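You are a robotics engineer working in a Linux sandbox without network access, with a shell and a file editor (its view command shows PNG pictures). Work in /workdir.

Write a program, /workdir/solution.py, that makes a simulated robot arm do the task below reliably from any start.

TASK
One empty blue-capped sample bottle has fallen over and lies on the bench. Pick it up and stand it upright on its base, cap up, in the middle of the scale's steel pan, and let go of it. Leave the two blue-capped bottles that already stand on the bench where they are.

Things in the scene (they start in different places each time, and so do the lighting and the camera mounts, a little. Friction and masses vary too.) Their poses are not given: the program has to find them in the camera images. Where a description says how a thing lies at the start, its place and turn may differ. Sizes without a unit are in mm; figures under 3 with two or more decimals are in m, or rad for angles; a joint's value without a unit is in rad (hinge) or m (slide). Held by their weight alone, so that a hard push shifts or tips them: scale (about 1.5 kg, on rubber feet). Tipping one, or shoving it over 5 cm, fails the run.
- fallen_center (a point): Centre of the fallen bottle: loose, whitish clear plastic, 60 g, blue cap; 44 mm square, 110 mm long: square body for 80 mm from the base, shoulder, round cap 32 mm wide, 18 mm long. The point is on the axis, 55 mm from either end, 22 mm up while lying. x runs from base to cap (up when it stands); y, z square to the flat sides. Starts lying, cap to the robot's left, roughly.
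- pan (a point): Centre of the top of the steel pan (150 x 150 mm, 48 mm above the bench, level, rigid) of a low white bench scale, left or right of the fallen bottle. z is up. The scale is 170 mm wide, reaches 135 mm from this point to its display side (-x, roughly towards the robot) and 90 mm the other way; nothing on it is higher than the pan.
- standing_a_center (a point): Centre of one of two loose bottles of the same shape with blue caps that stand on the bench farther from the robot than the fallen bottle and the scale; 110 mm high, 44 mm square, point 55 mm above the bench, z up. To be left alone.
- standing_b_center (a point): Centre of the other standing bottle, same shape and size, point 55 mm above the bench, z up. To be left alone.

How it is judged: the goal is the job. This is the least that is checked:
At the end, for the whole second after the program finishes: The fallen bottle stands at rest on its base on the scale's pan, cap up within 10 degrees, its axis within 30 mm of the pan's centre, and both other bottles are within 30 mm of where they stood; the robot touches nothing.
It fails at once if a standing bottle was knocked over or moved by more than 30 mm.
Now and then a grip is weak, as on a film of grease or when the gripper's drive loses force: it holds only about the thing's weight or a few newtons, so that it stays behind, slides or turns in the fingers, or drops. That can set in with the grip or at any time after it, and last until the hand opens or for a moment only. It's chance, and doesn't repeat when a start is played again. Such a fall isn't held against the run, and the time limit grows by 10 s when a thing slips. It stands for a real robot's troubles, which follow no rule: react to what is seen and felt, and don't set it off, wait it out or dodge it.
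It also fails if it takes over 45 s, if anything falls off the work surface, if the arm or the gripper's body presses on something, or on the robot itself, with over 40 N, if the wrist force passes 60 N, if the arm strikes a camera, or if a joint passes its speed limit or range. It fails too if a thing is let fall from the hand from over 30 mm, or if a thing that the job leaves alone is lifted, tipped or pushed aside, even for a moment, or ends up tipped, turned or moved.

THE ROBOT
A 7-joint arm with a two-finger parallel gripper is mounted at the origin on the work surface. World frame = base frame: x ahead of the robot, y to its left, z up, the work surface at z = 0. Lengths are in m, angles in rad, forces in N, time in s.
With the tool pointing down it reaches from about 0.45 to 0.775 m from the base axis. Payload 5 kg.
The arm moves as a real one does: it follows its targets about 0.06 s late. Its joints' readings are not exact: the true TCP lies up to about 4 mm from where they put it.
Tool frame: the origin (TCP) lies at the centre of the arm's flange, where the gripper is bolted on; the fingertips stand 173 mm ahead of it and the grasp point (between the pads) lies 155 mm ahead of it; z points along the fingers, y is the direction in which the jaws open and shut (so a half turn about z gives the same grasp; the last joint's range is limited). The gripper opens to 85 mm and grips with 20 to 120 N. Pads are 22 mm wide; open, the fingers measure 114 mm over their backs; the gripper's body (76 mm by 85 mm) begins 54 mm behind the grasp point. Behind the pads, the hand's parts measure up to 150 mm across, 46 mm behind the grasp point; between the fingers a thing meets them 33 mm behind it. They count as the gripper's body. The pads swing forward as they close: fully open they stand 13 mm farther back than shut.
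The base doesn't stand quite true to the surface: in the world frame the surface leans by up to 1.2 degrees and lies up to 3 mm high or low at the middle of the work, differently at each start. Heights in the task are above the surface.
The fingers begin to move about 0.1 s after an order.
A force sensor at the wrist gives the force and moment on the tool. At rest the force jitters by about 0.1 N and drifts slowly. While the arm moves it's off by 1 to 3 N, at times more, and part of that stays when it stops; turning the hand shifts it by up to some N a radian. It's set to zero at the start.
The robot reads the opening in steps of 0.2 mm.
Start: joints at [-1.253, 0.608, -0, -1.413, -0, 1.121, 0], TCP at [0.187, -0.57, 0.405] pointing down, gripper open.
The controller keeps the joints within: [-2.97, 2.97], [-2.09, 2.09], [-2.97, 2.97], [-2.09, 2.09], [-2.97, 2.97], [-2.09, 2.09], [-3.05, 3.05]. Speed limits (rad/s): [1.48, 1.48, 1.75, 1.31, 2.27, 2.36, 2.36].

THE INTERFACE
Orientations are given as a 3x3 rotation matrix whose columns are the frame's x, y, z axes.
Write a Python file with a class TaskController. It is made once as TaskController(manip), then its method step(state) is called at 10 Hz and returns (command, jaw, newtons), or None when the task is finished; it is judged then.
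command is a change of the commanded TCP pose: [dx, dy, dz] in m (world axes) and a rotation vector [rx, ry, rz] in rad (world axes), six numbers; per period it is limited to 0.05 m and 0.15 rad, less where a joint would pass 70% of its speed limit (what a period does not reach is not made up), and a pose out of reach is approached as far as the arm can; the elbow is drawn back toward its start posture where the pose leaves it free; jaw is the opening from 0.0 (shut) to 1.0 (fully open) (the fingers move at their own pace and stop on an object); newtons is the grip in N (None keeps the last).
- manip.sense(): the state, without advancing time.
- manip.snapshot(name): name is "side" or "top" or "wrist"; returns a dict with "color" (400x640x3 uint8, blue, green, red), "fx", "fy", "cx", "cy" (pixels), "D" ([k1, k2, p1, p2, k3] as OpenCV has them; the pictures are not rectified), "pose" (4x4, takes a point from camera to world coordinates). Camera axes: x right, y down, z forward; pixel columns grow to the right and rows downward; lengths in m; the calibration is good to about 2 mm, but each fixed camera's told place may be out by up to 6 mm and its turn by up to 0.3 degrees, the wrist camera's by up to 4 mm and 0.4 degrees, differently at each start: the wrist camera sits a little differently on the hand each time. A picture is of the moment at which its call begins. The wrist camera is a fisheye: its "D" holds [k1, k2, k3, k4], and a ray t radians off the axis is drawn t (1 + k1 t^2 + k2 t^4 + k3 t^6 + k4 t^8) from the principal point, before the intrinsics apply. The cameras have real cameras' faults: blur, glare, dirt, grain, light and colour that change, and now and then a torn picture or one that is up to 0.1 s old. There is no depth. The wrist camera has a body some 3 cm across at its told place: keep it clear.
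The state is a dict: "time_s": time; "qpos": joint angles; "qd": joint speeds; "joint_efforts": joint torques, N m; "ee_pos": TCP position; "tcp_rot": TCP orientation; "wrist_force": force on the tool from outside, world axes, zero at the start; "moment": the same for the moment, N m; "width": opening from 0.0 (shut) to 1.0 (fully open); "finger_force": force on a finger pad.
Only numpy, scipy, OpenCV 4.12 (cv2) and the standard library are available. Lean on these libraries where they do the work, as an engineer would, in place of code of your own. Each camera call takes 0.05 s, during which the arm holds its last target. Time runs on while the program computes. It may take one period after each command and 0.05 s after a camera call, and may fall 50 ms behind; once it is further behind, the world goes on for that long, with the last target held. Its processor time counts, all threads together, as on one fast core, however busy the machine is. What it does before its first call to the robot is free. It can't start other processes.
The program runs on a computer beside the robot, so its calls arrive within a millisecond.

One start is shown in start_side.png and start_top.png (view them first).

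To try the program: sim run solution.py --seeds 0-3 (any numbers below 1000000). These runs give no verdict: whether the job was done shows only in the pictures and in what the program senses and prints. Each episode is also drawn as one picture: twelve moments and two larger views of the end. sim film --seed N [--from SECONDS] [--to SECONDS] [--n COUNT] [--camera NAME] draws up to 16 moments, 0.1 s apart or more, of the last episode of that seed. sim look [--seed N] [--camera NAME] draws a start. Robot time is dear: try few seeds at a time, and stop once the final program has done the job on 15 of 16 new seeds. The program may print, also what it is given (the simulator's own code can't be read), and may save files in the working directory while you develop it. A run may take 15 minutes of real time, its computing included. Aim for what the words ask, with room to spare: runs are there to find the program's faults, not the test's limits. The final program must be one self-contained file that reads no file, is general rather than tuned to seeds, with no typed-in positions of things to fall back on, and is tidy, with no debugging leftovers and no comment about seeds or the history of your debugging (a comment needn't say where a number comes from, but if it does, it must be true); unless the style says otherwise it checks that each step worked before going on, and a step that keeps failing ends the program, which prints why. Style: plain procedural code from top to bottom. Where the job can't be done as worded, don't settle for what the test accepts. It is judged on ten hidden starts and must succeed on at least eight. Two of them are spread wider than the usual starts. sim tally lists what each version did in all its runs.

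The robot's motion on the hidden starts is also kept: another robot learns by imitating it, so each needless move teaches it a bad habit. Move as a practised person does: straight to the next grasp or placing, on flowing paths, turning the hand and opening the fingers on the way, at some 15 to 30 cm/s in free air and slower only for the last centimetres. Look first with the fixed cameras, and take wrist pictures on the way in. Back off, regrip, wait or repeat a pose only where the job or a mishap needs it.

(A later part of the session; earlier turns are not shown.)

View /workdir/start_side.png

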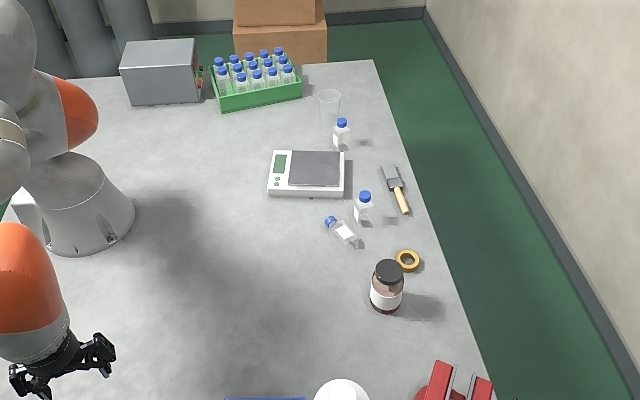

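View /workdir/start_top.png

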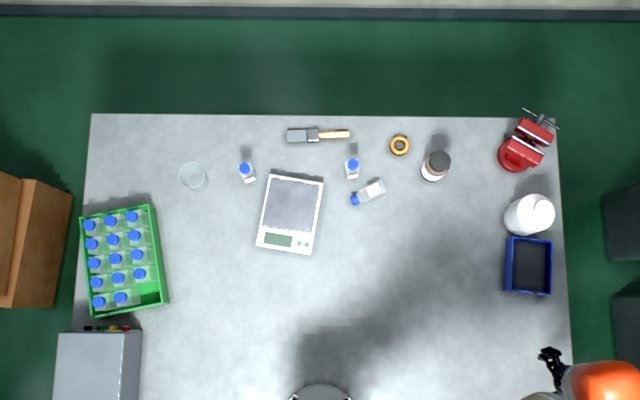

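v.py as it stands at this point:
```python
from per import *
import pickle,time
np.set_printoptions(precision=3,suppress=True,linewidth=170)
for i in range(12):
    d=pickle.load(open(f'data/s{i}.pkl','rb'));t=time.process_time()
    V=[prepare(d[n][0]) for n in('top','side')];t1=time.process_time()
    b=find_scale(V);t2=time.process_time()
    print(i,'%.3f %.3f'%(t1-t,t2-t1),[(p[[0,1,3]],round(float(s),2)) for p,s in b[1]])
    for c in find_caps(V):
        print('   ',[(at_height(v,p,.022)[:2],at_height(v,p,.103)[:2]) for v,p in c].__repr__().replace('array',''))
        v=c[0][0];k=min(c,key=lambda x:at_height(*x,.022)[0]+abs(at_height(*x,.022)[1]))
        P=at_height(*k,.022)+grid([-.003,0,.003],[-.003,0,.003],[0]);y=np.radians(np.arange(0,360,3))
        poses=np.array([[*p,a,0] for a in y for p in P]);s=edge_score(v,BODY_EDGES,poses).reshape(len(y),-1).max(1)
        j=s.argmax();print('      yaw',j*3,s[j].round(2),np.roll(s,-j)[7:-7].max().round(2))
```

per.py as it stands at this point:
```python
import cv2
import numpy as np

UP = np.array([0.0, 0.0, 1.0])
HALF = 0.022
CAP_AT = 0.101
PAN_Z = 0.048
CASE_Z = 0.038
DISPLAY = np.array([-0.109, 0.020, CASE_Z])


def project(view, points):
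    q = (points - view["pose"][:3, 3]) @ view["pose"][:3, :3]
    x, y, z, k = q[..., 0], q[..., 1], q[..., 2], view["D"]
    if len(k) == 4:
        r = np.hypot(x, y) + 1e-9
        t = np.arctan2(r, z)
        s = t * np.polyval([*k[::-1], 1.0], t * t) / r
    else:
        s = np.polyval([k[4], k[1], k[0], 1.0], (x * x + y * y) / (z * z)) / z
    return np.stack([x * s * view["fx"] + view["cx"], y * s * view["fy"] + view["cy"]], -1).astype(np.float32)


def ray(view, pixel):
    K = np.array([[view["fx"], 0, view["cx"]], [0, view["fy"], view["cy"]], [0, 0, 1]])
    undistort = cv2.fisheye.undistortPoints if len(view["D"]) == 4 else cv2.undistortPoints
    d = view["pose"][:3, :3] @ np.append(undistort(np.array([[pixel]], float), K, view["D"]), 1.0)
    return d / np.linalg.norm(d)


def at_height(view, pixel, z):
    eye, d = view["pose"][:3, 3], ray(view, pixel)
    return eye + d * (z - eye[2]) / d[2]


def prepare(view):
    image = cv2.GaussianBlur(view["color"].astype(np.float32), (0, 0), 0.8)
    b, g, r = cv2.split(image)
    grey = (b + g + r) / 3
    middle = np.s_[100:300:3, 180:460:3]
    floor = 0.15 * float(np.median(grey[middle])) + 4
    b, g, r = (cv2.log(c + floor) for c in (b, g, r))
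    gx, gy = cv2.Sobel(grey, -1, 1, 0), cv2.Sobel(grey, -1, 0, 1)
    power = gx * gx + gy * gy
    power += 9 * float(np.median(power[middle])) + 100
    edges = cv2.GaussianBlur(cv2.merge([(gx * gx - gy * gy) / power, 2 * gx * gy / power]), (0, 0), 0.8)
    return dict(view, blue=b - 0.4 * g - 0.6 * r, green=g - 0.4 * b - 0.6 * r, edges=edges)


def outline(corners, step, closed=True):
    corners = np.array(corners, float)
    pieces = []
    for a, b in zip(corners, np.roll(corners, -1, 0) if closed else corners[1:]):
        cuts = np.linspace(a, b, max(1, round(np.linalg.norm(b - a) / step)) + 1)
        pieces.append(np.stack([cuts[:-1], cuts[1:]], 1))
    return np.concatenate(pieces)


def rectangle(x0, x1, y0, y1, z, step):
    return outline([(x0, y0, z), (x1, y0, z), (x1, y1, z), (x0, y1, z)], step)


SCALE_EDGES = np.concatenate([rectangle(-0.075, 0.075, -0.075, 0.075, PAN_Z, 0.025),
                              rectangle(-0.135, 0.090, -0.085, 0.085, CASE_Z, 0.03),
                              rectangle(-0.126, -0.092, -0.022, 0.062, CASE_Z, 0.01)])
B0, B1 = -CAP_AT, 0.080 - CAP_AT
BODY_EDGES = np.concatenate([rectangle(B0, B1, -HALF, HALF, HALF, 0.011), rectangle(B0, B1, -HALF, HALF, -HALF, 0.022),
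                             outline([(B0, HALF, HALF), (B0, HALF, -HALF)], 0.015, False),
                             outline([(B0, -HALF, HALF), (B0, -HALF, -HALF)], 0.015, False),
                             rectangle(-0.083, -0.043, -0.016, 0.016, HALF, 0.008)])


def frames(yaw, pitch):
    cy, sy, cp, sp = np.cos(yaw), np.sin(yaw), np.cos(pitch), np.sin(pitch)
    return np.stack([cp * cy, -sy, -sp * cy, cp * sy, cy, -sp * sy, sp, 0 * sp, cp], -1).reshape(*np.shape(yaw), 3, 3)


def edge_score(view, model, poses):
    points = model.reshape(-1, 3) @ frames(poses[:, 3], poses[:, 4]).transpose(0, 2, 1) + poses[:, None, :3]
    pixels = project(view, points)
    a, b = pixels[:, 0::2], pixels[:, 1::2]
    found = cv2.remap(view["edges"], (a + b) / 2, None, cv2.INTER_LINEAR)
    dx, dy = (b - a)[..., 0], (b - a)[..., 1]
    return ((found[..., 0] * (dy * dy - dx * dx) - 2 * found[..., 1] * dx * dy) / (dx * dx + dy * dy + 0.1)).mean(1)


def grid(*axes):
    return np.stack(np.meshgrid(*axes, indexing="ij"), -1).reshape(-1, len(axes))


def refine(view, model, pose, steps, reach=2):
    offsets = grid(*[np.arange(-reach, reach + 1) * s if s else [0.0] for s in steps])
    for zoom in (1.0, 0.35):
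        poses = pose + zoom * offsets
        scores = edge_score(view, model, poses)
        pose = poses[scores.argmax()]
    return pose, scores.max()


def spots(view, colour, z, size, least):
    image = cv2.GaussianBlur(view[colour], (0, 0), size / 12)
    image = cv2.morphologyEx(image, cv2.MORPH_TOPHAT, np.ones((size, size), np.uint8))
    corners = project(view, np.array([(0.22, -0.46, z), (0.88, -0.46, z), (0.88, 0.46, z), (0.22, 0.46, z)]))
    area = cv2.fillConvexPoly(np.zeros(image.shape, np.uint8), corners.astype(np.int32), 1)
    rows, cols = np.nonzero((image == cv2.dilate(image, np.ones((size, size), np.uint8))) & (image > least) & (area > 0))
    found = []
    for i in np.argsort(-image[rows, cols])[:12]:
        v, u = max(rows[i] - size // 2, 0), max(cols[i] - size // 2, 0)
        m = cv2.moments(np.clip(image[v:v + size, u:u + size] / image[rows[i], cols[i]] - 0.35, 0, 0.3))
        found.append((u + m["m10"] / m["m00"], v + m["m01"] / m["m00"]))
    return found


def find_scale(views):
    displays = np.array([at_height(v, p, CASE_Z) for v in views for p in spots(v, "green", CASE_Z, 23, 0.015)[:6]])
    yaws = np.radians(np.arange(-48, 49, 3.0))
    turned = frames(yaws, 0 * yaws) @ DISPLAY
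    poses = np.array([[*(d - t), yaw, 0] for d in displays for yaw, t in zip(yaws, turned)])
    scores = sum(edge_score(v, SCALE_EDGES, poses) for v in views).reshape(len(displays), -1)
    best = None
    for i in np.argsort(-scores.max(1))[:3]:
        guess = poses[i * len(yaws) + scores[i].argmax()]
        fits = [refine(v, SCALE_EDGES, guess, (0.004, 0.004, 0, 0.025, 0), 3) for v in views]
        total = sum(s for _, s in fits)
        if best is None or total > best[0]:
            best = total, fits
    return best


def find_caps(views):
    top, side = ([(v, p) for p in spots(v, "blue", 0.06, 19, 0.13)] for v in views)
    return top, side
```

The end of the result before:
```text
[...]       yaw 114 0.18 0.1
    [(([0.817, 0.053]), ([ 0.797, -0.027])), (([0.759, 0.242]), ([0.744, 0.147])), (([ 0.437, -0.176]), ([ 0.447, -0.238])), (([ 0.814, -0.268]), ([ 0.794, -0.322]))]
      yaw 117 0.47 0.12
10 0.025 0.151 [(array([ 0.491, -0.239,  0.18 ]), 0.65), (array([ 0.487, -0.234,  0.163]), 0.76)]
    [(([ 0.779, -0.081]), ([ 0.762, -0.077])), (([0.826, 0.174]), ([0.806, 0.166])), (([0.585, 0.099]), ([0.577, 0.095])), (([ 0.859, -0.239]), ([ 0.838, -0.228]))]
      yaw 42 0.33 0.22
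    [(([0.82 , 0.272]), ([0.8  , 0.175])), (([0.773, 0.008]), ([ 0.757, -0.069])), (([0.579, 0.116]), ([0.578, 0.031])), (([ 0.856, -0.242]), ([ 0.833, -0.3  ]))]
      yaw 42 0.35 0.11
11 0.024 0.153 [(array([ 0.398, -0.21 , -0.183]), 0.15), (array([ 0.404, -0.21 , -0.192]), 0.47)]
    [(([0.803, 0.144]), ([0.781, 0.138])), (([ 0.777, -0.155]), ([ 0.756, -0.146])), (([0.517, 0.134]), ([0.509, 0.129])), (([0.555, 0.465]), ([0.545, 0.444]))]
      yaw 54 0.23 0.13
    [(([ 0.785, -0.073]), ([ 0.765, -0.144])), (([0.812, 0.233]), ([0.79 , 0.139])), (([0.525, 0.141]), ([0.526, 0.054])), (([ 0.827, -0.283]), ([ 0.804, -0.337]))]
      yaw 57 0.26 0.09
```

```bash
cd /workdir; python3 - <<'E'
s=open('per.py').read()
s=s[:s.index('def find_caps')]
s=s.replace('''    image = cv2.morphologyEx(image, cv2.MORPH_TOPHAT, np.ones((size, size), np.uint8))
''','''    image = np.minimum(cv2.morphologyEx(image, cv2.MORPH_TOPHAT, np.ones((size, size), np.uint8)),
                       image - np.median(image[100:300:3, 180:460:3]) + least / 2)
''')
s+='''
from scipy.interpolate import BSpline
from scipy.spatial.transform import Rotation
import pickle,time
def find_bottle(views):
    best=None
    y=np.radians(np.arange(0,360,3))
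    C=[[at_height(v,p,.022) for p in spots(v,'blue',.06,19,.13)[:5]] for v in views]
    for a in C[0]:
        for b in C[1]:
            if np.linalg.norm(a-b)<.035:
                s=sum(edge_score(v,BODY_EDGES,np.array([[*(c+o),k,0] for k in y for o in grid([-.003,0,.003],[-.003,0,.003],[0])])).reshape(len(y),-1).max(1) for v,c in zip(views,(a,b)))
                if best is None or s.max()>best[0]: best=s.max(),np.array([*(a+b)/2,y[s.argmax()],0])
    return best[1]
def tcp(h):
    R=frames(h[3],h[4])*[1,-1,-1]
    return h[:3]-.155*R[:,2],R
def timed(ctrl,vend):
    ctrl=np.array(ctrl);n=len(ctrl);k=min(3,n-1)
    P=BSpline(np.r_[[0]*k,np.linspace(0,1,n-k+1),[1]*k],ctrl,k)(np.linspace(0,1,100))
    d=np.diff(P,axis=0);ds=np.linalg.norm(d[:,:3],axis=1);left=ds[::-1].cumsum()[::-1]
    dt=np.maximum(ds/np.minimum(.27,vend+2.5*left),np.hypot(d[:,3],d[:,4])/.9)
    tau=np.r_[0,dt.cumsum()];m=(tau[1:]+tau[:-1])/2
    w=np.minimum(1,np.sqrt(2*np.minimum(m/.5,(tau[-1]-m)/.15)))
    t=np.r_[0,(dt/w).cumsum()];T=np.linspace(0,t[-1],int(t[-1]/.1)+2)[1:]
    return np.stack([np.interp(T,t,c) for c in P.T],1)
class TaskController:
    def __init__(s,m): s.m=m;s.g=s.job();s.log=[];s.pics=[];s.jaw=1.
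    def step(s,st):
        s.st=st;r=next(s.g,None);s.log.append((st,r,s.h.copy(),s.ph))
        if r is None:
            k=time.time_ns();print(k);pickle.dump(dict(log=s.log,pics=s.pics,b=s.b,sc=s.sc),open('/workdir/data/r_%d.pkl'%k,'wb'))
        return r
    def snap(s,n='wrist'):
        st=s.m.sense();v=s.m.snapshot(n);s.pics.append((n,s.ph,st,v));return v
    def go(s,h):
        p0,R0=tcp(s.h);p,R=tcp(h);s.h=h
        return np.r_[p-p0,Rotation.from_matrix(R@R0.T).as_rotvec()],s.jaw,25.
    def job(s):
        s.ph='look';V=[prepare(s.snap(n)) for n in('top','side')]
        b=s.b=find_bottle(V);f=find_scale(V)[1];sc=s.sc=sum(p*w*w for p,w in f)/sum(w*w for p,w in f);print(b,sc)
        R=s.st['tcp_rot'];s.h=np.r_[s.st['ee_pos']+.155*R[:,2],np.arctan2(R[1,0],R[0,0]),0]
        al=np.radians(30);g=np.r_[b[:3]+frames(b[3],b[4])@[-.048,0,.009],b[3],-al];Z=np.array([0,0,1,0,0.])
        s.ph='in';mid=(s.h+g)/2;mid[2]=.25;mid[:2]*=.56/np.hypot(*mid[:2]);s.jaw=.88
        P=timed([s.h,mid,g+.2*Z,g+.09*Z,g+.04*Z,g],.04)
        for i,h in enumerate(P):
            if (len(P)-i)%3==0 and len(P)-i<26: s.snap()
            yield s.go(h)
        s.ph='close';s.jaw=0.
        for i in range(10): yield s.go(s.h)
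        s.snap()
        cap=frames(g[3],g[4]).T@(b[:3]-g[:3]);psi=np.arctan2(sc[1],sc[0])+np.radians(75);th=np.pi/2-al
        p=np.r_[np.r_[sc[:2],.149]-frames(psi,th)@cap,psi,th]
        a=g+(p-g)*[.1,.1,0,.3,.3];a[2]=.17
        s.ph='carry'
        for i,h in enumerate(timed([g,g+.05*Z,a,p+.08*Z,p+.04*Z,p+.015*Z],.04)):
            if i%4==3:s.snap()
            yield s.go(h)
        s.snap();s.snap('side');s.snap('top');s.ph='down'
        for i in range(2): yield s.go(s.h)
        f0=s.st['wrist_force'][2]
        for i in range(14):
            if s.st['wrist_force'][2]-f0>4: break
            yield s.go(s.h-.002*Z)
        s.ph='open';yield s.go(s.h);s.snap();s.jaw=.88
        for i in range(7): yield s.go(s.h)
        s.ph='out';back=np.r_[-tcp(s.h)[1][:,2],0,0]
        for h in timed([s.h,s.h+.05*back,s.h+.09*back+.02*Z],.2): yield s.go(h)
        s.snap();s.snap('side');s.snap('top')
'''
open('draft.py','w').write(s)
E
time sim run draft.py --seeds 0-3
```

```text
seed 0: stopped at 8.68 s: the force at the wrist passed 60 N (8.68 s)
  peaks (forces smoothed over 0.04 s; joint_speed as a share of its limit): {'wrist_N': 61.46, 'joint_speed': 0.7}
  printed:
    [0.65886764 0.20436863 0.022      0.83775804 0.        ] [ 5.79439009e-01 -4.32671225e-02  3.46944682e-17  1.10483170e-01
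      0.00000000e+00]
seed 1: stopped at 9.77 s: the force at the wrist passed 60 N (9.77 s)
  peaks (forces smoothed over 0.04 s; joint_speed as a share of its limit): {'wrist_N': 66.64, 'joint_speed': 0.7}
  printed:
    [ 0.5555388  -0.13147568  0.022       2.51327412  0.        ] [ 4.43144893e-01  2.37086045e-01  3.46944700e-17 -4.65246124e-02
      0.00000000e+00]
seed 2: ran (12.1 s)
  peaks (forces smoothed over 0.04 s; joint_speed as a share of its limit): {'wrist_N': 40.31, 'joint_speed': 0.7}
  printed:
    [0.59683018 0.18346589 0.022      1.04719755 0.        ] [ 5.89767517e-01 -6.98745310e-02  3.46944668e-17 -2.23568195e-01
      0.00000000e+00]
    1799217118058567990
seed 3: ran (13.7 s)
  peaks (forces smoothed over 0.04 s; joint_speed as a share of its limit): {'wrist_N': 31.95, 'joint_speed': 0.6}
  printed:
    [ 0.53007082 -0.19421995  0.022       1.78023584  0.        ] [ 5.65363919e-01  7.83366702e-02  3.46944696e-17 -1.65829633e-01
      0.00000000e+00]
    1799217120344054950
seed 0 drawn, picture: /workdir/pics/film_16_0.png
seed 1 drawn, picture: /workdir/pics/film_16_1.png
seed 2 drawn, picture: /workdir/pics/film_16_2.png
seed 3 drawn, picture: /workdir/pics/film_16_3.png
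4 run

real	1m14.398s
user	0m0.058s
sys	0m0.029s
```

View /workdir/pics/film_16_0.png

```bash
cd /workdir; mv data/r_1799217118058567990.pkl data/r2.pkl; mv data/r_1799217120344054950.pkl data/r3.pkl; cat > v.py <<'E'
from draft import *
np.set_printoptions(precision=3,suppress=True,linewidth=200)
for k in (2,3):
  d=pickle.load(open(f'data/r{k}.pkl','rb'))
  hp=None
  for st,r,h,ph in d['log']:
    R=st['tcp_rot'];m=np.r_[st['ee_pos']+.155*R[:,2]]
    if hp is not None and (k==2 or ph in('down','close','open')): print('%.2f'%st['time_s'],ph,st['qpos'].round(2),(1000*(m-hp[:3])).round(1),'%.3f'%Rotation.from_matrix(R@tcp(hp)[1].T).magnitude(),st['wrist_force'].round(1),'%.3f %.1f'%(st['width']*85,st['finger_force']))
    hp=h
  t=[v['color'][40:340,160:480] for n,ph,st,v in d['pics'] if n=='wrist']
  t+=[t[0]*0]*(20-len(t))
  cv2.imwrite(f'pics/w{k}.png',np.vstack([np.hstack(t[i:i+5]) for i in range(0,20,5)]))
E
python3 v.py
```

View /workdir/pics/w3.png

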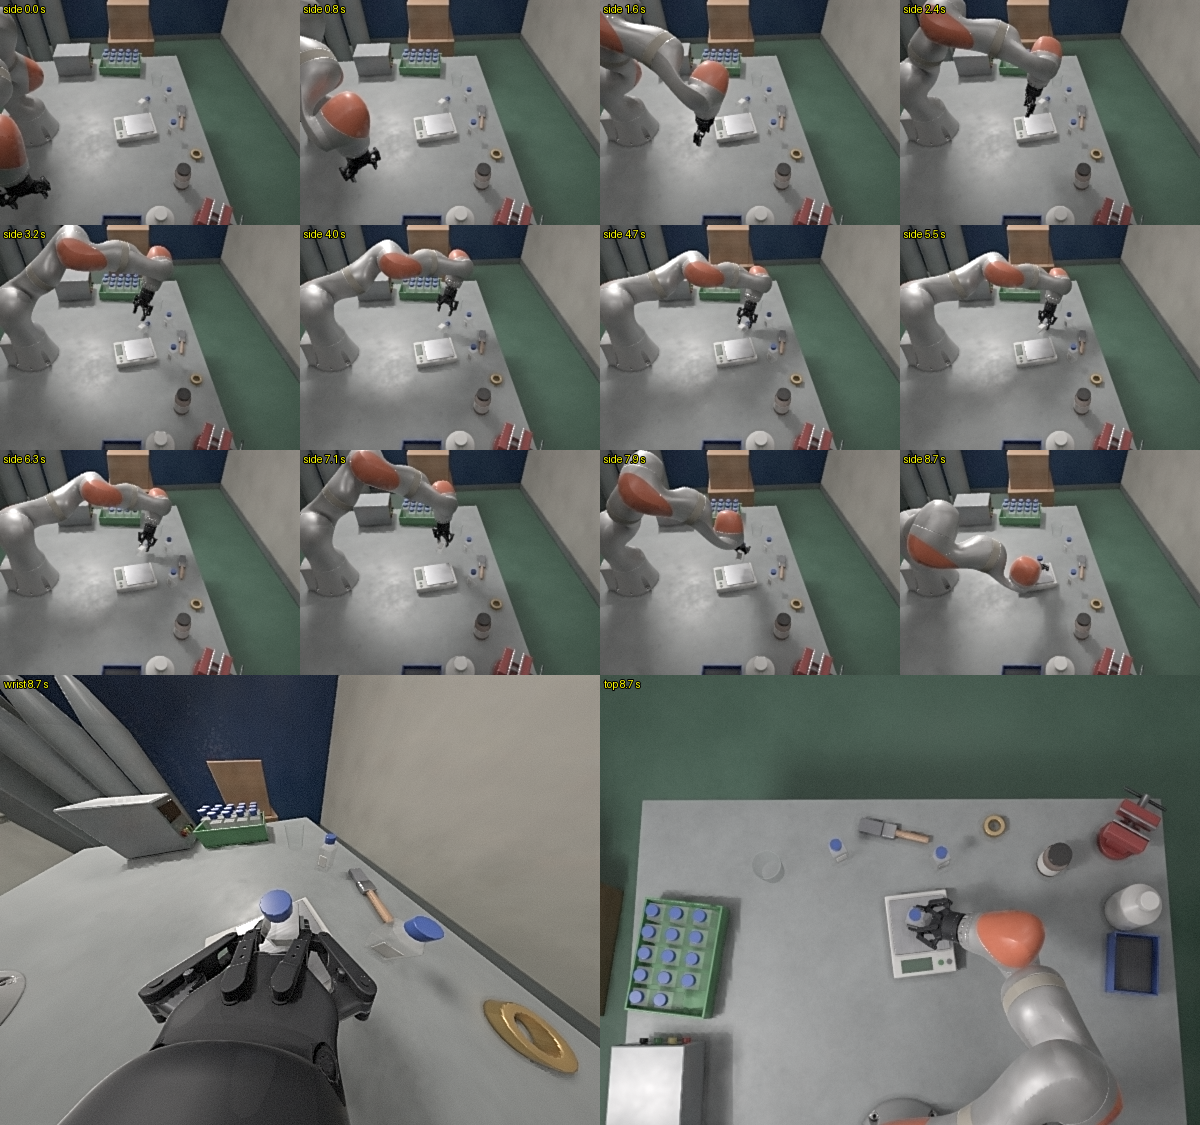

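```text
0.20 in [-1.25  0.6   0.   -1.42 -0.    1.12 -0.01] [-5.7 -5.5 -0.1] 0.022 [-1.5 -0.6 -0.1] 85.034 0.0
0.30 in [-1.23  0.6   0.02 -1.43 -0.01  1.13 -0.02] [-5.5 -5.5  0. ] 0.022 [-0.3 -0.2 -0.5] 74.989 0.0
0.40 in [-1.21  0.59  0.03 -1.45 -0.02  1.13 -0.03] [-6.7 -6.8 -0. ] 0.027 [-0.8 -0.2 -0.9] 74.816 0.0
0.50 in [-1.19  0.58  0.04 -1.46 -0.03  1.14 -0.05] [-9.2 -9.6  0. ] 0.037 [-0.1 -1.  -0.2] 74.816 0.0
0.60 in [-1.16  0.57  0.06 -1.48 -0.04  1.15 -0.07] [ -9.7 -10.5   0.1] 0.041 [-0.6  0.3 -0.3] 74.816 0.0
0.70 in [-1.13  0.56  0.08 -1.5  -0.05  1.16 -0.08] [ -9.7 -10.8   0.1] 0.041 [1.5 0.6 0.4] 74.816 0.0
0.80 in [-1.09  0.55  0.1  -1.51 -0.07  1.17 -0.1 ] [ -9.5 -10.9   0. ] 0.041 [0.1 0.3 1.4] 74.816 0.0
0.90 in [-1.06  0.55  0.11 -1.52 -0.08  1.18 -0.12] [ -9.3 -11.1   0.1] 0.041 [ 1.1 -0.8  0.1] 74.816 0.0
1.00 in [-1.02  0.54  0.13 -1.53 -0.09  1.19 -0.13] [ -9.1 -11.2   0.1] 0.042 [0.5 1.2 0.8] 74.816 0.0
1.10 in [-0.98  0.54  0.15 -1.54 -0.11  1.2  -0.15] [ -8.9 -11.4   0.2] 0.042 [0.6 0.3 0.2] 74.816 0.0
1.20 in [-0.93  0.54  0.16 -1.54 -0.12  1.22 -0.16] [ -8.7 -11.6   0.2] 0.042 [-0.5  0.7 -0.4] 74.816 0.0
1.30 in [-0.89  0.55  0.18 -1.54 -0.14  1.23 -0.17] [ -8.5 -11.7   0.2] 0.042 [ 0.6 -0.6 -0.6] 74.816 0.0
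1.40 in [-0.84  0.55  0.19 -1.54 -0.15  1.25 -0.18] [ -8.3 -11.9   0.3] 0.042 [ 1.4 -0.3 -1.8] 74.816 0.0
1.50 in [-0.8   0.56  0.2  -1.54 -0.17  1.26 -0.19] [ -8.  -12.    0.3] 0.042 [ 1.1  0.5 -1.2] 74.816 0.0
1.60 in [-0.75  0.56  0.22 -1.53 -0.18  1.28 -0.2 ] [ -7.8 -12.2   0.3] 0.042 [ 0.6  2.5 -0.7] 74.816 0.0
1.70 in [-0.7   0.57  0.23 -1.52 -0.2   1.3  -0.21] [ -7.5 -12.4   0.4] 0.042 [ 0.5  0.9 -1.3] 74.816 0.0
1.80 in [-0.64  0.58  0.24 -1.51 -0.21  1.31 -0.22] [ -7.2 -12.6   0.5] 0.042 [ 0.   1.7 -0.7] 74.816 0.0
1.90 in [-0.59  0.6   0.25 -1.5  -0.23  1.33 -0.23] [ -6.9 -12.8   0.6] 0.042 [-0.5  1.3  1.4] 74.816 0.0
2.05 in [-0.54  0.61  0.26 -1.48 -0.25  1.35 -0.24] [ -6.6 -13.1   0.6] 0.042 [-1.  -1.6 -0.1] 74.816 0.0
2.15 in [-0.48  0.62  0.26 -1.47 -0.26  1.37 -0.25] [ -6.2 -13.3   0.7] 0.042 [-0.3  1.9 -0.7] 74.816 0.0
2.25 in [-0.43  0.64  0.27 -1.45 -0.28  1.39 -0.27] [ -5.8 -13.3   0.8] 0.042 [-1.2  1.4 -0.1] 74.816 0.0
2.40 in [-0.37  0.66  0.27 -1.43 -0.29  1.41 -0.28] [ -5.4 -13.6   0.9] 0.041 [-2.4 -0.1  0.1] 74.816 0.0
2.50 in [-0.31  0.68  0.28 -1.41 -0.31  1.43 -0.29] [ -5.  -13.8   1.1] 0.042 [-0.3  2.  -0.5] 74.816 0.0
2.60 in [-0.26  0.7   0.28 -1.39 -0.33  1.44 -0.31] [ -4.5 -13.8   1.2] 0.041 [-0.1  2.4 -0.1] 74.816 0.0
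2.75 in [-0.2   0.72  0.28 -1.36 -0.34  1.46 -0.32] [ -4.  -14.1   1.5] 0.041 [-1.3  0.5 -1.3] 74.816 0.0
2.85 in [-0.14  0.74  0.28 -1.34 -0.36  1.48 -0.34] [ -3.6 -14.2   1.7] 0.041 [-1.6  3.2 -0.7] 74.816 0.0
2.95 in [-0.08  0.76  0.28 -1.31 -0.38  1.5  -0.35] [ -3.2 -14.1   2. ] 0.040 [-0.9  2.2 -0.4] 74.816 0.0
3.10 in [-0.02  0.78  0.28 -1.29 -0.39  1.51 -0.37] [ -2.8 -14.3   2.5] 0.039 [-0.7 -0.1 -0.5] 74.816 0.0
3.20 in [ 0.04  0.81  0.27 -1.26 -0.41  1.52 -0.39] [ -2.6 -14.1   3.3] 0.039 [-1.8  2.2 -0.1] 74.816 0.0
3.30 in [ 0.09  0.84  0.27 -1.23 -0.43  1.54 -0.41] [ -2.6 -13.7   4.3] 0.039 [-1.1  1.4  0.1] 74.816 0.0
3.45 in [ 0.15  0.87  0.26 -1.19 -0.44  1.55 -0.43] [ -2.3 -13.3   5.8] 0.037 [-1.3  0.8  0.8] 74.816 0.0
3.55 in [ 0.2   0.91  0.25 -1.16 -0.46  1.55 -0.45] [ -2.1 -11.6   8.5] 0.033 [-0.8  3.6 -0.2] 74.816 0.0
3.65 in [ 0.25  0.95  0.24 -1.13 -0.47  1.54 -0.46] [-1.4 -7.3 12.1] 0.022 [-1.5  2.4 -0.3] 74.816 0.0
3.80 in [ 0.27  0.99  0.22 -1.12 -0.47  1.51 -0.46] [-0.  -1.5 14.3] 0.005 [-1.3  3.2  3. ] 74.816 0.0
3.90 in [ 0.29  1.03  0.2  -1.12 -0.47  1.47 -0.46] [ 0.1  0.2 13.8] 0.000 [-2.3  3.7 -0.1] 74.816 0.0
4.00 in [ 0.3   1.06  0.18 -1.12 -0.46  1.44 -0.46] [-0.1  0.  10.8] 0.000 [-1.2  3.6 -1.4] 74.816 0.0
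4.15 in [ 0.31  1.09  0.16 -1.11 -0.45  1.41 -0.45] [0.1 0.  8.5] 0.000 [-2.6  2.7  0.7] 74.816 0.0
4.25 in [ 0.31  1.11  0.15 -1.11 -0.44  1.39 -0.46] [-0.1 -0.   6.7] 0.000 [-1.4  2.8 -1. ] 74.816 0.0
4.35 in [ 0.32  1.13  0.13 -1.11 -0.43  1.38 -0.46] [-0.1 -0.   5.1] 0.000 [-2.2  2.8 -1.2] 74.816 0.0
4.50 in [ 0.33  1.14  0.12 -1.1  -0.42  1.36 -0.46] [0. 0. 4.] 0.000 [-2.7  3.6  0.7] 74.816 0.0
4.60 in [ 0.33  1.15  0.11 -1.1  -0.41  1.35 -0.46] [-0.  -0.   3.2] 0.000 [-1.7  2.5 -0.7] 74.816 0.0
4.70 close [ 0.34  1.16  0.09 -1.1  -0.4   1.35 -0.47] [-0.1 -0.1  1.8] 0.000 [-1.8  2.1 -0.5] 74.816 0.0
4.80 close [ 0.35  1.16  0.08 -1.1  -0.4   1.34 -0.47] [-0.2 -0.  -0.1] 0.000 [-1.7  2.7 -1.3] 74.816 0.0
4.90 close [ 0.35  1.16  0.07 -1.1  -0.39  1.34 -0.47] [-0.1 -0.1 -0. ] 0.000 [-1.6  2.6 -0.9] 62.000 0.0
5.00 close [ 0.36  1.16  0.06 -1.09 -0.38  1.34 -0.48] [-0. -0.  0.] 0.000 [-1.5  2.8 -0.9] 47.280 0.0
5.10 close [ 0.36  1.16  0.05 -1.09 -0.37  1.34 -0.48] [ 0.  -0.   0.2] 0.000 [-1.8  2.4  3. ] 43.643 25.5
5.20 close [ 0.37  1.16  0.05 -1.09 -0.36  1.33 -0.49] [ 0.  -0.1  0.2] 0.000 [-1.8  2.4  2.9] 43.643 25.5
5.30 close [ 0.37  1.16  0.04 -1.09 -0.35  1.33 -0.49] [-0.  -0.1  0.2] 0.000 [-1.7  2.2  2.9] 43.643 25.5
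5.40 close [ 0.37  1.16  0.03 -1.09 -0.35  1.33 -0.5 ] [ 0.  -0.1  0.1] 0.000 [-1.7  2.1  2.9] 43.643 25.5
5.50 close [ 0.38  1.16  0.02 -1.09 -0.34  1.33 -0.5 ] [-0.  -0.1  0.1] 0.000 [-1.7  2.   2.8] 43.643 25.5
5.60 close [ 0.38  1.16  0.01 -1.09 -0.33  1.33 -0.5 ] [ 0.  -0.1  0.2] 0.000 [-1.6  2.   2.8] 43.643 25.5
5.70 carry [ 0.39  1.16  0.01 -1.09 -0.33  1.33 -0.51] [ 0.  -0.1  0.2] 0.000 [-1.5  1.8  2.8] 43.643 25.5
5.85 carry [ 0.39  1.16 -0.   -1.1  -0.32  1.33 -0.51] [-0.2 -0.  -2.9] 0.001 [-2.2  2.3 -2. ] 43.643 25.5
5.95 carry [ 0.39  1.14 -0.01 -1.1  -0.31  1.33 -0.52] [-0.2  0.1 -5.6] 0.004 [-2.1  2.6 -2.6] 43.643 25.5
6.05 carry [ 0.39  1.11 -0.01 -1.12 -0.31  1.33 -0.53] [-0.2  0.7 -8.4] 0.012 [-3.   3.3 -1. ] 43.643 25.5
6.20 carry [ 0.38  1.06 -0.01 -1.17 -0.29  1.3  -0.55] [ -0.4   2.1 -11.3] 0.028 [-1.4  4.1 -4.2] 43.643 25.5
6.30 carry [ 0.35  0.99  0.   -1.23 -0.27  1.25 -0.58] [ -0.2   3.8 -11.6] 0.045 [-0.6  3.  -1.6] 43.643 25.5
6.40 carry [ 0.31  0.91  0.02 -1.31 -0.25  1.17 -0.62] [-0.   4.3 -8.5] 0.047 [-2.3  2.3 -0.9] 43.643 25.5
6.50 carry [ 0.26  0.84  0.04 -1.39 -0.22  1.09 -0.67] [-0.2  4.7 -6.7] 0.047 [-1.8  2.2 -0.2] 43.643 25.5
6.65 carry [ 0.2   0.78  0.07 -1.45 -0.18  1.01 -0.74] [-0.4  5.6 -5.5] 0.046 [-2.1  4.1 -3.5] 43.643 25.5
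6.75 carry [ 0.13  0.73  0.1  -1.51 -0.13  0.94 -0.81] [-0.4  6.  -4.7] 0.047 [-0.7  3.  -0.7] 43.643 25.5
6.85 carry [ 0.05  0.69  0.14 -1.56 -0.08  0.87 -0.9 ] [-0.5  6.4 -3.8] 0.047 [-1.4  2.7 -0.1] 43.643 25.5
6.95 carry [-0.05  0.67  0.18 -1.61 -0.01  0.81 -1.01] [-0.6  6.9 -3.1] 0.047 [-1.9  2.5  0. ] 43.643 25.5
7.10 carry [-0.15  0.65  0.24 -1.65  0.06  0.76 -1.12] [-0.6  8.1 -2.7] 0.049 [-1.8  5.1 -0.1] 43.643 25.5
7.20 carry [-0.25  0.65  0.3  -1.67  0.12  0.73 -1.23] [-0.8  9.6 -2.9] 0.059 [-2.3  1.9 -0.6] 43.643 25.5
7.30 carry [-0.36  0.65  0.36 -1.69  0.19  0.71 -1.34] [-1.  11.7 -3.2] 0.072 [-1.8  1.9  0.3] 43.643 25.5
7.40 carry [-0.46  0.67  0.43 -1.7   0.25  0.7  -1.45] [-1.2 14.1 -3.6] 0.084 [-2.7  2.3 -0.5] 43.643 25.5
7.55 carry [-0.57  0.7   0.49 -1.71  0.31  0.7  -1.57] [-1.2 16.5 -3.7] 0.093 [-1.8  4.5  0.7] 43.643 25.5
7.65 carry [-0.67  0.74  0.55 -1.71  0.36  0.71 -1.68] [-1.2 17.6 -4. ] 0.098 [-2.5  1.4 -0.1] 43.643 25.5
7.75 carry [-0.76  0.8   0.6  -1.69  0.41  0.73 -1.79] [-0.9 17.8 -3.9] 0.099 [-2.4  1.6 -1.2] 43.643 25.5
7.85 carry [-0.84  0.86  0.64 -1.67  0.45  0.77 -1.89] [-0.7 18.2 -3.4] 0.098 [-3.9  0.4 -0.3] 43.643 25.5
8.00 carry [-0.91  0.93  0.67 -1.64  0.48  0.81 -1.98] [-0.2 18.9 -1.3] 0.096 [-2.2  4.3  2.9] 43.643 25.5
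8.10 carry [-0.95  1.    0.69 -1.6   0.49  0.85 -2.04] [ 0.1 15.6  0.2] 0.081 [-1.9 -0.1  1.6] 43.643 25.5
8.20 carry [-0.97  1.05  0.69 -1.58  0.5   0.87 -2.09] [ 0.3 12.2 -0.1] 0.062 [-2.7  0.1 -0.2] 43.643 25.5
8.30 carry [-0.97  1.08  0.68 -1.57  0.51  0.88 -2.11] [ 0.4 11.1 -1.1] 0.053 [-2.9  1.6 -0.4] 43.643 25.5
8.45 carry [-0.97  1.1   0.67 -1.56  0.51  0.88 -2.13] [ 0.6 10.8 -2. ] 0.051 [-1.8  0.7  0.5] 43.643 25.5
8.55 carry [-0.96  1.11  0.67 -1.56  0.51  0.87 -2.14] [ 0.5 10.7 -2.8] 0.050 [-2.6  1.3 -0.5] 43.643 25.5
8.65 down [-0.96  1.12  0.66 -1.55  0.52  0.87 -2.15] [ 0.5 10.8 -4. ] 0.049 [-4.7 -0.3 12.7] 43.469 24.2
8.90 down [-0.96  1.12  0.66 -1.55  0.52  0.87 -2.15] [ 0.6 11.1 -4.8] 0.048 [-5.9 -1.2 19.1] 43.469 24.4
9.00 down [-0.96  1.11  0.65 -1.55  0.53  0.88 -2.15] [ 0.6 11.1 -4.8] 0.048 [-5.9 -1.3 19. ] 43.469 24.4
9.10 open [-0.95  1.11  0.65 -1.55  0.53  0.88 -2.16] [ 0.7 11.  -3.7] 0.048 [-5.2 -3.6 24. ] 43.469 25.0
9.20 open [-0.95  1.11  0.64 -1.55  0.54  0.88 -2.16] [ 0.9 11.2 -4. ] 0.047 [-7.7 -5.9 40.8] 43.469 26.5
9.35 open [-0.95  1.11  0.64 -1.55  0.54  0.88 -2.17] [ 0.9 11.1 -4. ] 0.047 [-7.5 -5.5 39.8] 43.469 26.4
9.45 open [-0.95  1.11  0.64 -1.55  0.55  0.88 -2.17] [ 0.6 10.7 -5.6] 0.050 [-3.   0.8  0.6] 56.631 0.0
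9.55 open [-0.94  1.11  0.63 -1.55  0.55  0.88 -2.17] [ 0.5 10.8 -5.7] 0.050 [-3.   0.9  0.9] 70.833 0.0
9.65 open [-0.94  1.11  0.63 -1.55  0.56  0.88 -2.17] [ 0.5 10.8 -5.7] 0.050 [-3.   0.8  0.9] 74.816 0.0
9.75 open [-0.94  1.11  0.62 -1.55  0.56  0.88 -2.18] [ 0.5 10.8 -5.7] 0.050 [-3.   0.8  1. ] 74.816 0.0
9.85 open [-0.94  1.11  0.62 -1.55  0.56  0.88 -2.18] [ 0.5 10.8 -5.7] 0.050 [-3.   0.8  0.9] 74.816 0.0
9.95 out [-0.93  1.1   0.62 -1.55  0.57  0.89 -2.18] [ 0.5 10.8 -5.7] 0.050 [-3.   0.9  0.8] 74.816 0.0
10.05 out [-0.93  1.1   0.61 -1.55  0.57  0.89 -2.18] [ 1.1 12.4 -6.7] 0.050 [-2.7  1.6  1.1] 74.816 0.0
10.15 out [-0.94  1.09  0.61 -1.55  0.57  0.9  -2.19] [ 2.  14.7 -8.2] 0.050 [-3.1  1.5  0.2] 74.816 0.0
10.25 out [-0.95  1.08  0.6  -1.55  0.57  0.92 -2.19] [  2.8  16.8 -10. ] 0.049 [-2.7  0.4  0.7] 74.816 0.0
10.35 out [-0.97  1.06  0.6  -1.55  0.57  0.95 -2.18] [  3.6  18.6 -12. ] 0.049 [-2.5  1.2  0.1] 74.816 0.0
10.45 out [-0.99  1.04  0.59 -1.54  0.57  1.   -2.18] [  4.3  20.1 -14.4] 0.049 [-3.   1.5  0.4] 74.816 0.0
10.55 out [-1.01  1.01  0.58 -1.53  0.56  1.04 -2.17] [  3.9  18.8 -14.7] 0.050 [-2.4  1.2  0.2] 74.816 0.0
10.65 out [-1.02  0.99  0.58 -1.52  0.56  1.07 -2.16] [ 1.8 13.2 -9.1] 0.050 [-2.4  0.7  1.1] 74.816 0.0
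5.00 close [-0.12  0.89 -0.11 -1.74 -0.96  0.49 -1.1 ] [-0.1  0.   1.8] 0.000 [-2.4 -2.3 -0.7] 74.816 0.0
5.10 close [-0.11  0.9  -0.12 -1.74 -0.95  0.49 -1.11] [-0.1  0.  -0.1] 0.000 [-1.8 -2.3 -0.3] 74.816 0.0
5.20 close [-0.1   0.9  -0.13 -1.74 -0.94  0.48 -1.11] [-0.1 -0.  -0. ] 0.000 [-1.8 -2.2 -0.2] 62.000 0.0
5.30 close [-0.1   0.9  -0.14 -1.74 -0.93  0.48 -1.12] [-0.  0.  0.] 0.000 [-1.9 -2.1 -0.2] 47.280 0.0
5.40 close [-0.09  0.9  -0.14 -1.74 -0.92  0.47 -1.13] [ 0.1 -0.1  0.2] 0.000 [-2.3 -1.9  4.7] 43.469 25.1
5.50 close [-0.08  0.9  -0.15 -1.74 -0.91  0.47 -1.13] [ 0.1 -0.1  0.2] 0.000 [-2.2 -2.   4.5] 43.469 25.1
5.60 close [-0.08  0.9  -0.16 -1.74 -0.9   0.46 -1.14] [ 0.1 -0.1  0.2] 0.000 [-2.  -2.3  4.5] 43.469 25.0
5.70 close [-0.07  0.9  -0.17 -1.74 -0.89  0.46 -1.15] [ 0.1 -0.1  0.2] 0.000 [-1.8 -2.4  4.4] 43.469 25.0
5.80 close [-0.07  0.9  -0.18 -1.74 -0.88  0.46 -1.16] [ 0.1 -0.1  0.2] 0.000 [-1.6 -2.7  4.2] 43.469 25.0
5.90 close [-0.06  0.9  -0.19 -1.74 -0.87  0.45 -1.16] [ 0.1 -0.2  0.2] 0.000 [-1.6 -2.8  4.2] 43.469 24.9
9.05 down [-0.74  1.09  0.62 -1.6   0.6   0.92 -2.25] [-0.1 -0.   1.4] 0.000 [-2.5 -1.1 -2.5] 43.469 25.5
9.30 down [-0.74  1.09  0.62 -1.6   0.61  0.92 -2.26] [-0. -0. -0.] 0.000 [-2.7 -1.5 -1.6] 43.469 25.5
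9.40 down [-0.73  1.09  0.61 -1.6   0.61  0.92 -2.26] [-0.  -0.1 -0. ] 0.000 [-2.7 -1.6 -1.7] 43.469 25.5
9.50 down [-0.73  1.09  0.61 -1.6   0.61  0.92 -2.26] [0.  0.  1.1] 0.000 [-2.2 -2.  -1. ] 43.469 25.5
9.60 down [-0.73  1.1   0.61 -1.6   0.62  0.92 -2.27] [-0.  -0.1  1.1] 0.000 [-2.6 -1.6 -1.5] 43.469 25.5
9.70 down [-0.73  1.1   0.6  -1.6   0.62  0.92 -2.27] [-0.  -0.   1.1] 0.000 [-2.6 -1.7 -1.6] 43.469 25.5
9.80 down [-0.73  1.1   0.6  -1.6   0.62  0.92 -2.28] [-0. -0.  1.] 0.000 [-2.6 -1.4 -1.6] 43.469 25.5
9.90 down [-0.72  1.11  0.6  -1.6   0.62  0.92 -2.28] [ 0.  -0.   1.1] 0.000 [-2.5 -1.8 -1.5] 43.469 25.5
10.00 down [-0.72  1.11  0.59 -1.6   0.63  0.92 -2.28] [-0.  -0.   1.1] 0.000 [-2.4 -1.5 -1.9] 43.469 25.5
10.10 down [-0.72  1.11  0.59 -1.59  0.63  0.92 -2.29] [-0. -0.  1.] 0.000 [-2.2 -1.2 -2. ] 43.469 25.5
10.20 down [-0.72  1.12  0.59 -1.59  0.63  0.92 -2.29] [-0.  -0.   1.1] 0.000 [-2.6 -1.6 -1.7] 43.469 25.5
10.30 down [-0.71  1.12  0.58 -1.59  0.63  0.92 -2.3 ] [-0. -0.  1.] 0.000 [-2.7 -2.  -1.6] 43.469 25.5
10.40 down [-0.71  1.12  0.58 -1.59  0.63  0.92 -2.3 ] [-0. -0.  1.] 0.000 [-2.6 -1.2 -2.3] 43.469 25.5
10.50 down [-0.71  1.13  0.58 -1.59  0.64  0.91 -2.3 ] [-0.  -0.1  1. ] 0.000 [-3.1 -1.5 -1.3] 43.469 25.5
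10.60 down [-0.71  1.13  0.57 -1.59  0.64  0.91 -2.31] [-0.  -0.1  1. ] 0.000 [-2.6 -1.5 -1.9] 43.469 25.5
10.70 open [-0.71  1.13  0.57 -1.59  0.64  0.92 -2.31] [-0.   0.2  1.6] 0.001 [-3.9 -5.5 22. ] 43.469 28.2
10.80 open [-0.71  1.13  0.57 -1.58  0.64  0.92 -2.31] [0.1 0.6 1.5] 0.003 [-5.2 -6.3 31. ] 43.469 28.9
10.95 open [-0.71  1.13  0.57 -1.58  0.64  0.92 -2.31] [0.1 0.6 1.5] 0.003 [-5.3 -5.9 30. ] 43.469 28.8
11.05 open [-0.7   1.13  0.57 -1.58  0.65  0.92 -2.32] [0.  0.  0.1] 0.000 [-2.5 -1.9 -1.2] 56.631 0.0
11.15 open [-0.7   1.13  0.56 -1.58  0.65  0.92 -2.32] [-0. -0. -0.] 0.000 [-2.3 -1.8 -1.1] 70.833 0.0
11.25 open [-0.7   1.13  0.56 -1.58  0.65  0.92 -2.32] [-0. -0. -0.] 0.000 [-2.4 -1.7 -1.1] 74.816 0.0
11.35 open [-0.7   1.13  0.56 -1.58  0.65  0.92 -2.32] [-0. -0. -0.] 0.000 [-2.3 -1.7 -1.2] 74.816 0.0
11.45 open [-0.7   1.13  0.56 -1.58  0.65  0.92 -2.32] [ 0. -0.  0.] 0.000 [-2.3 -1.6 -1.2] 74.816 0.0
```

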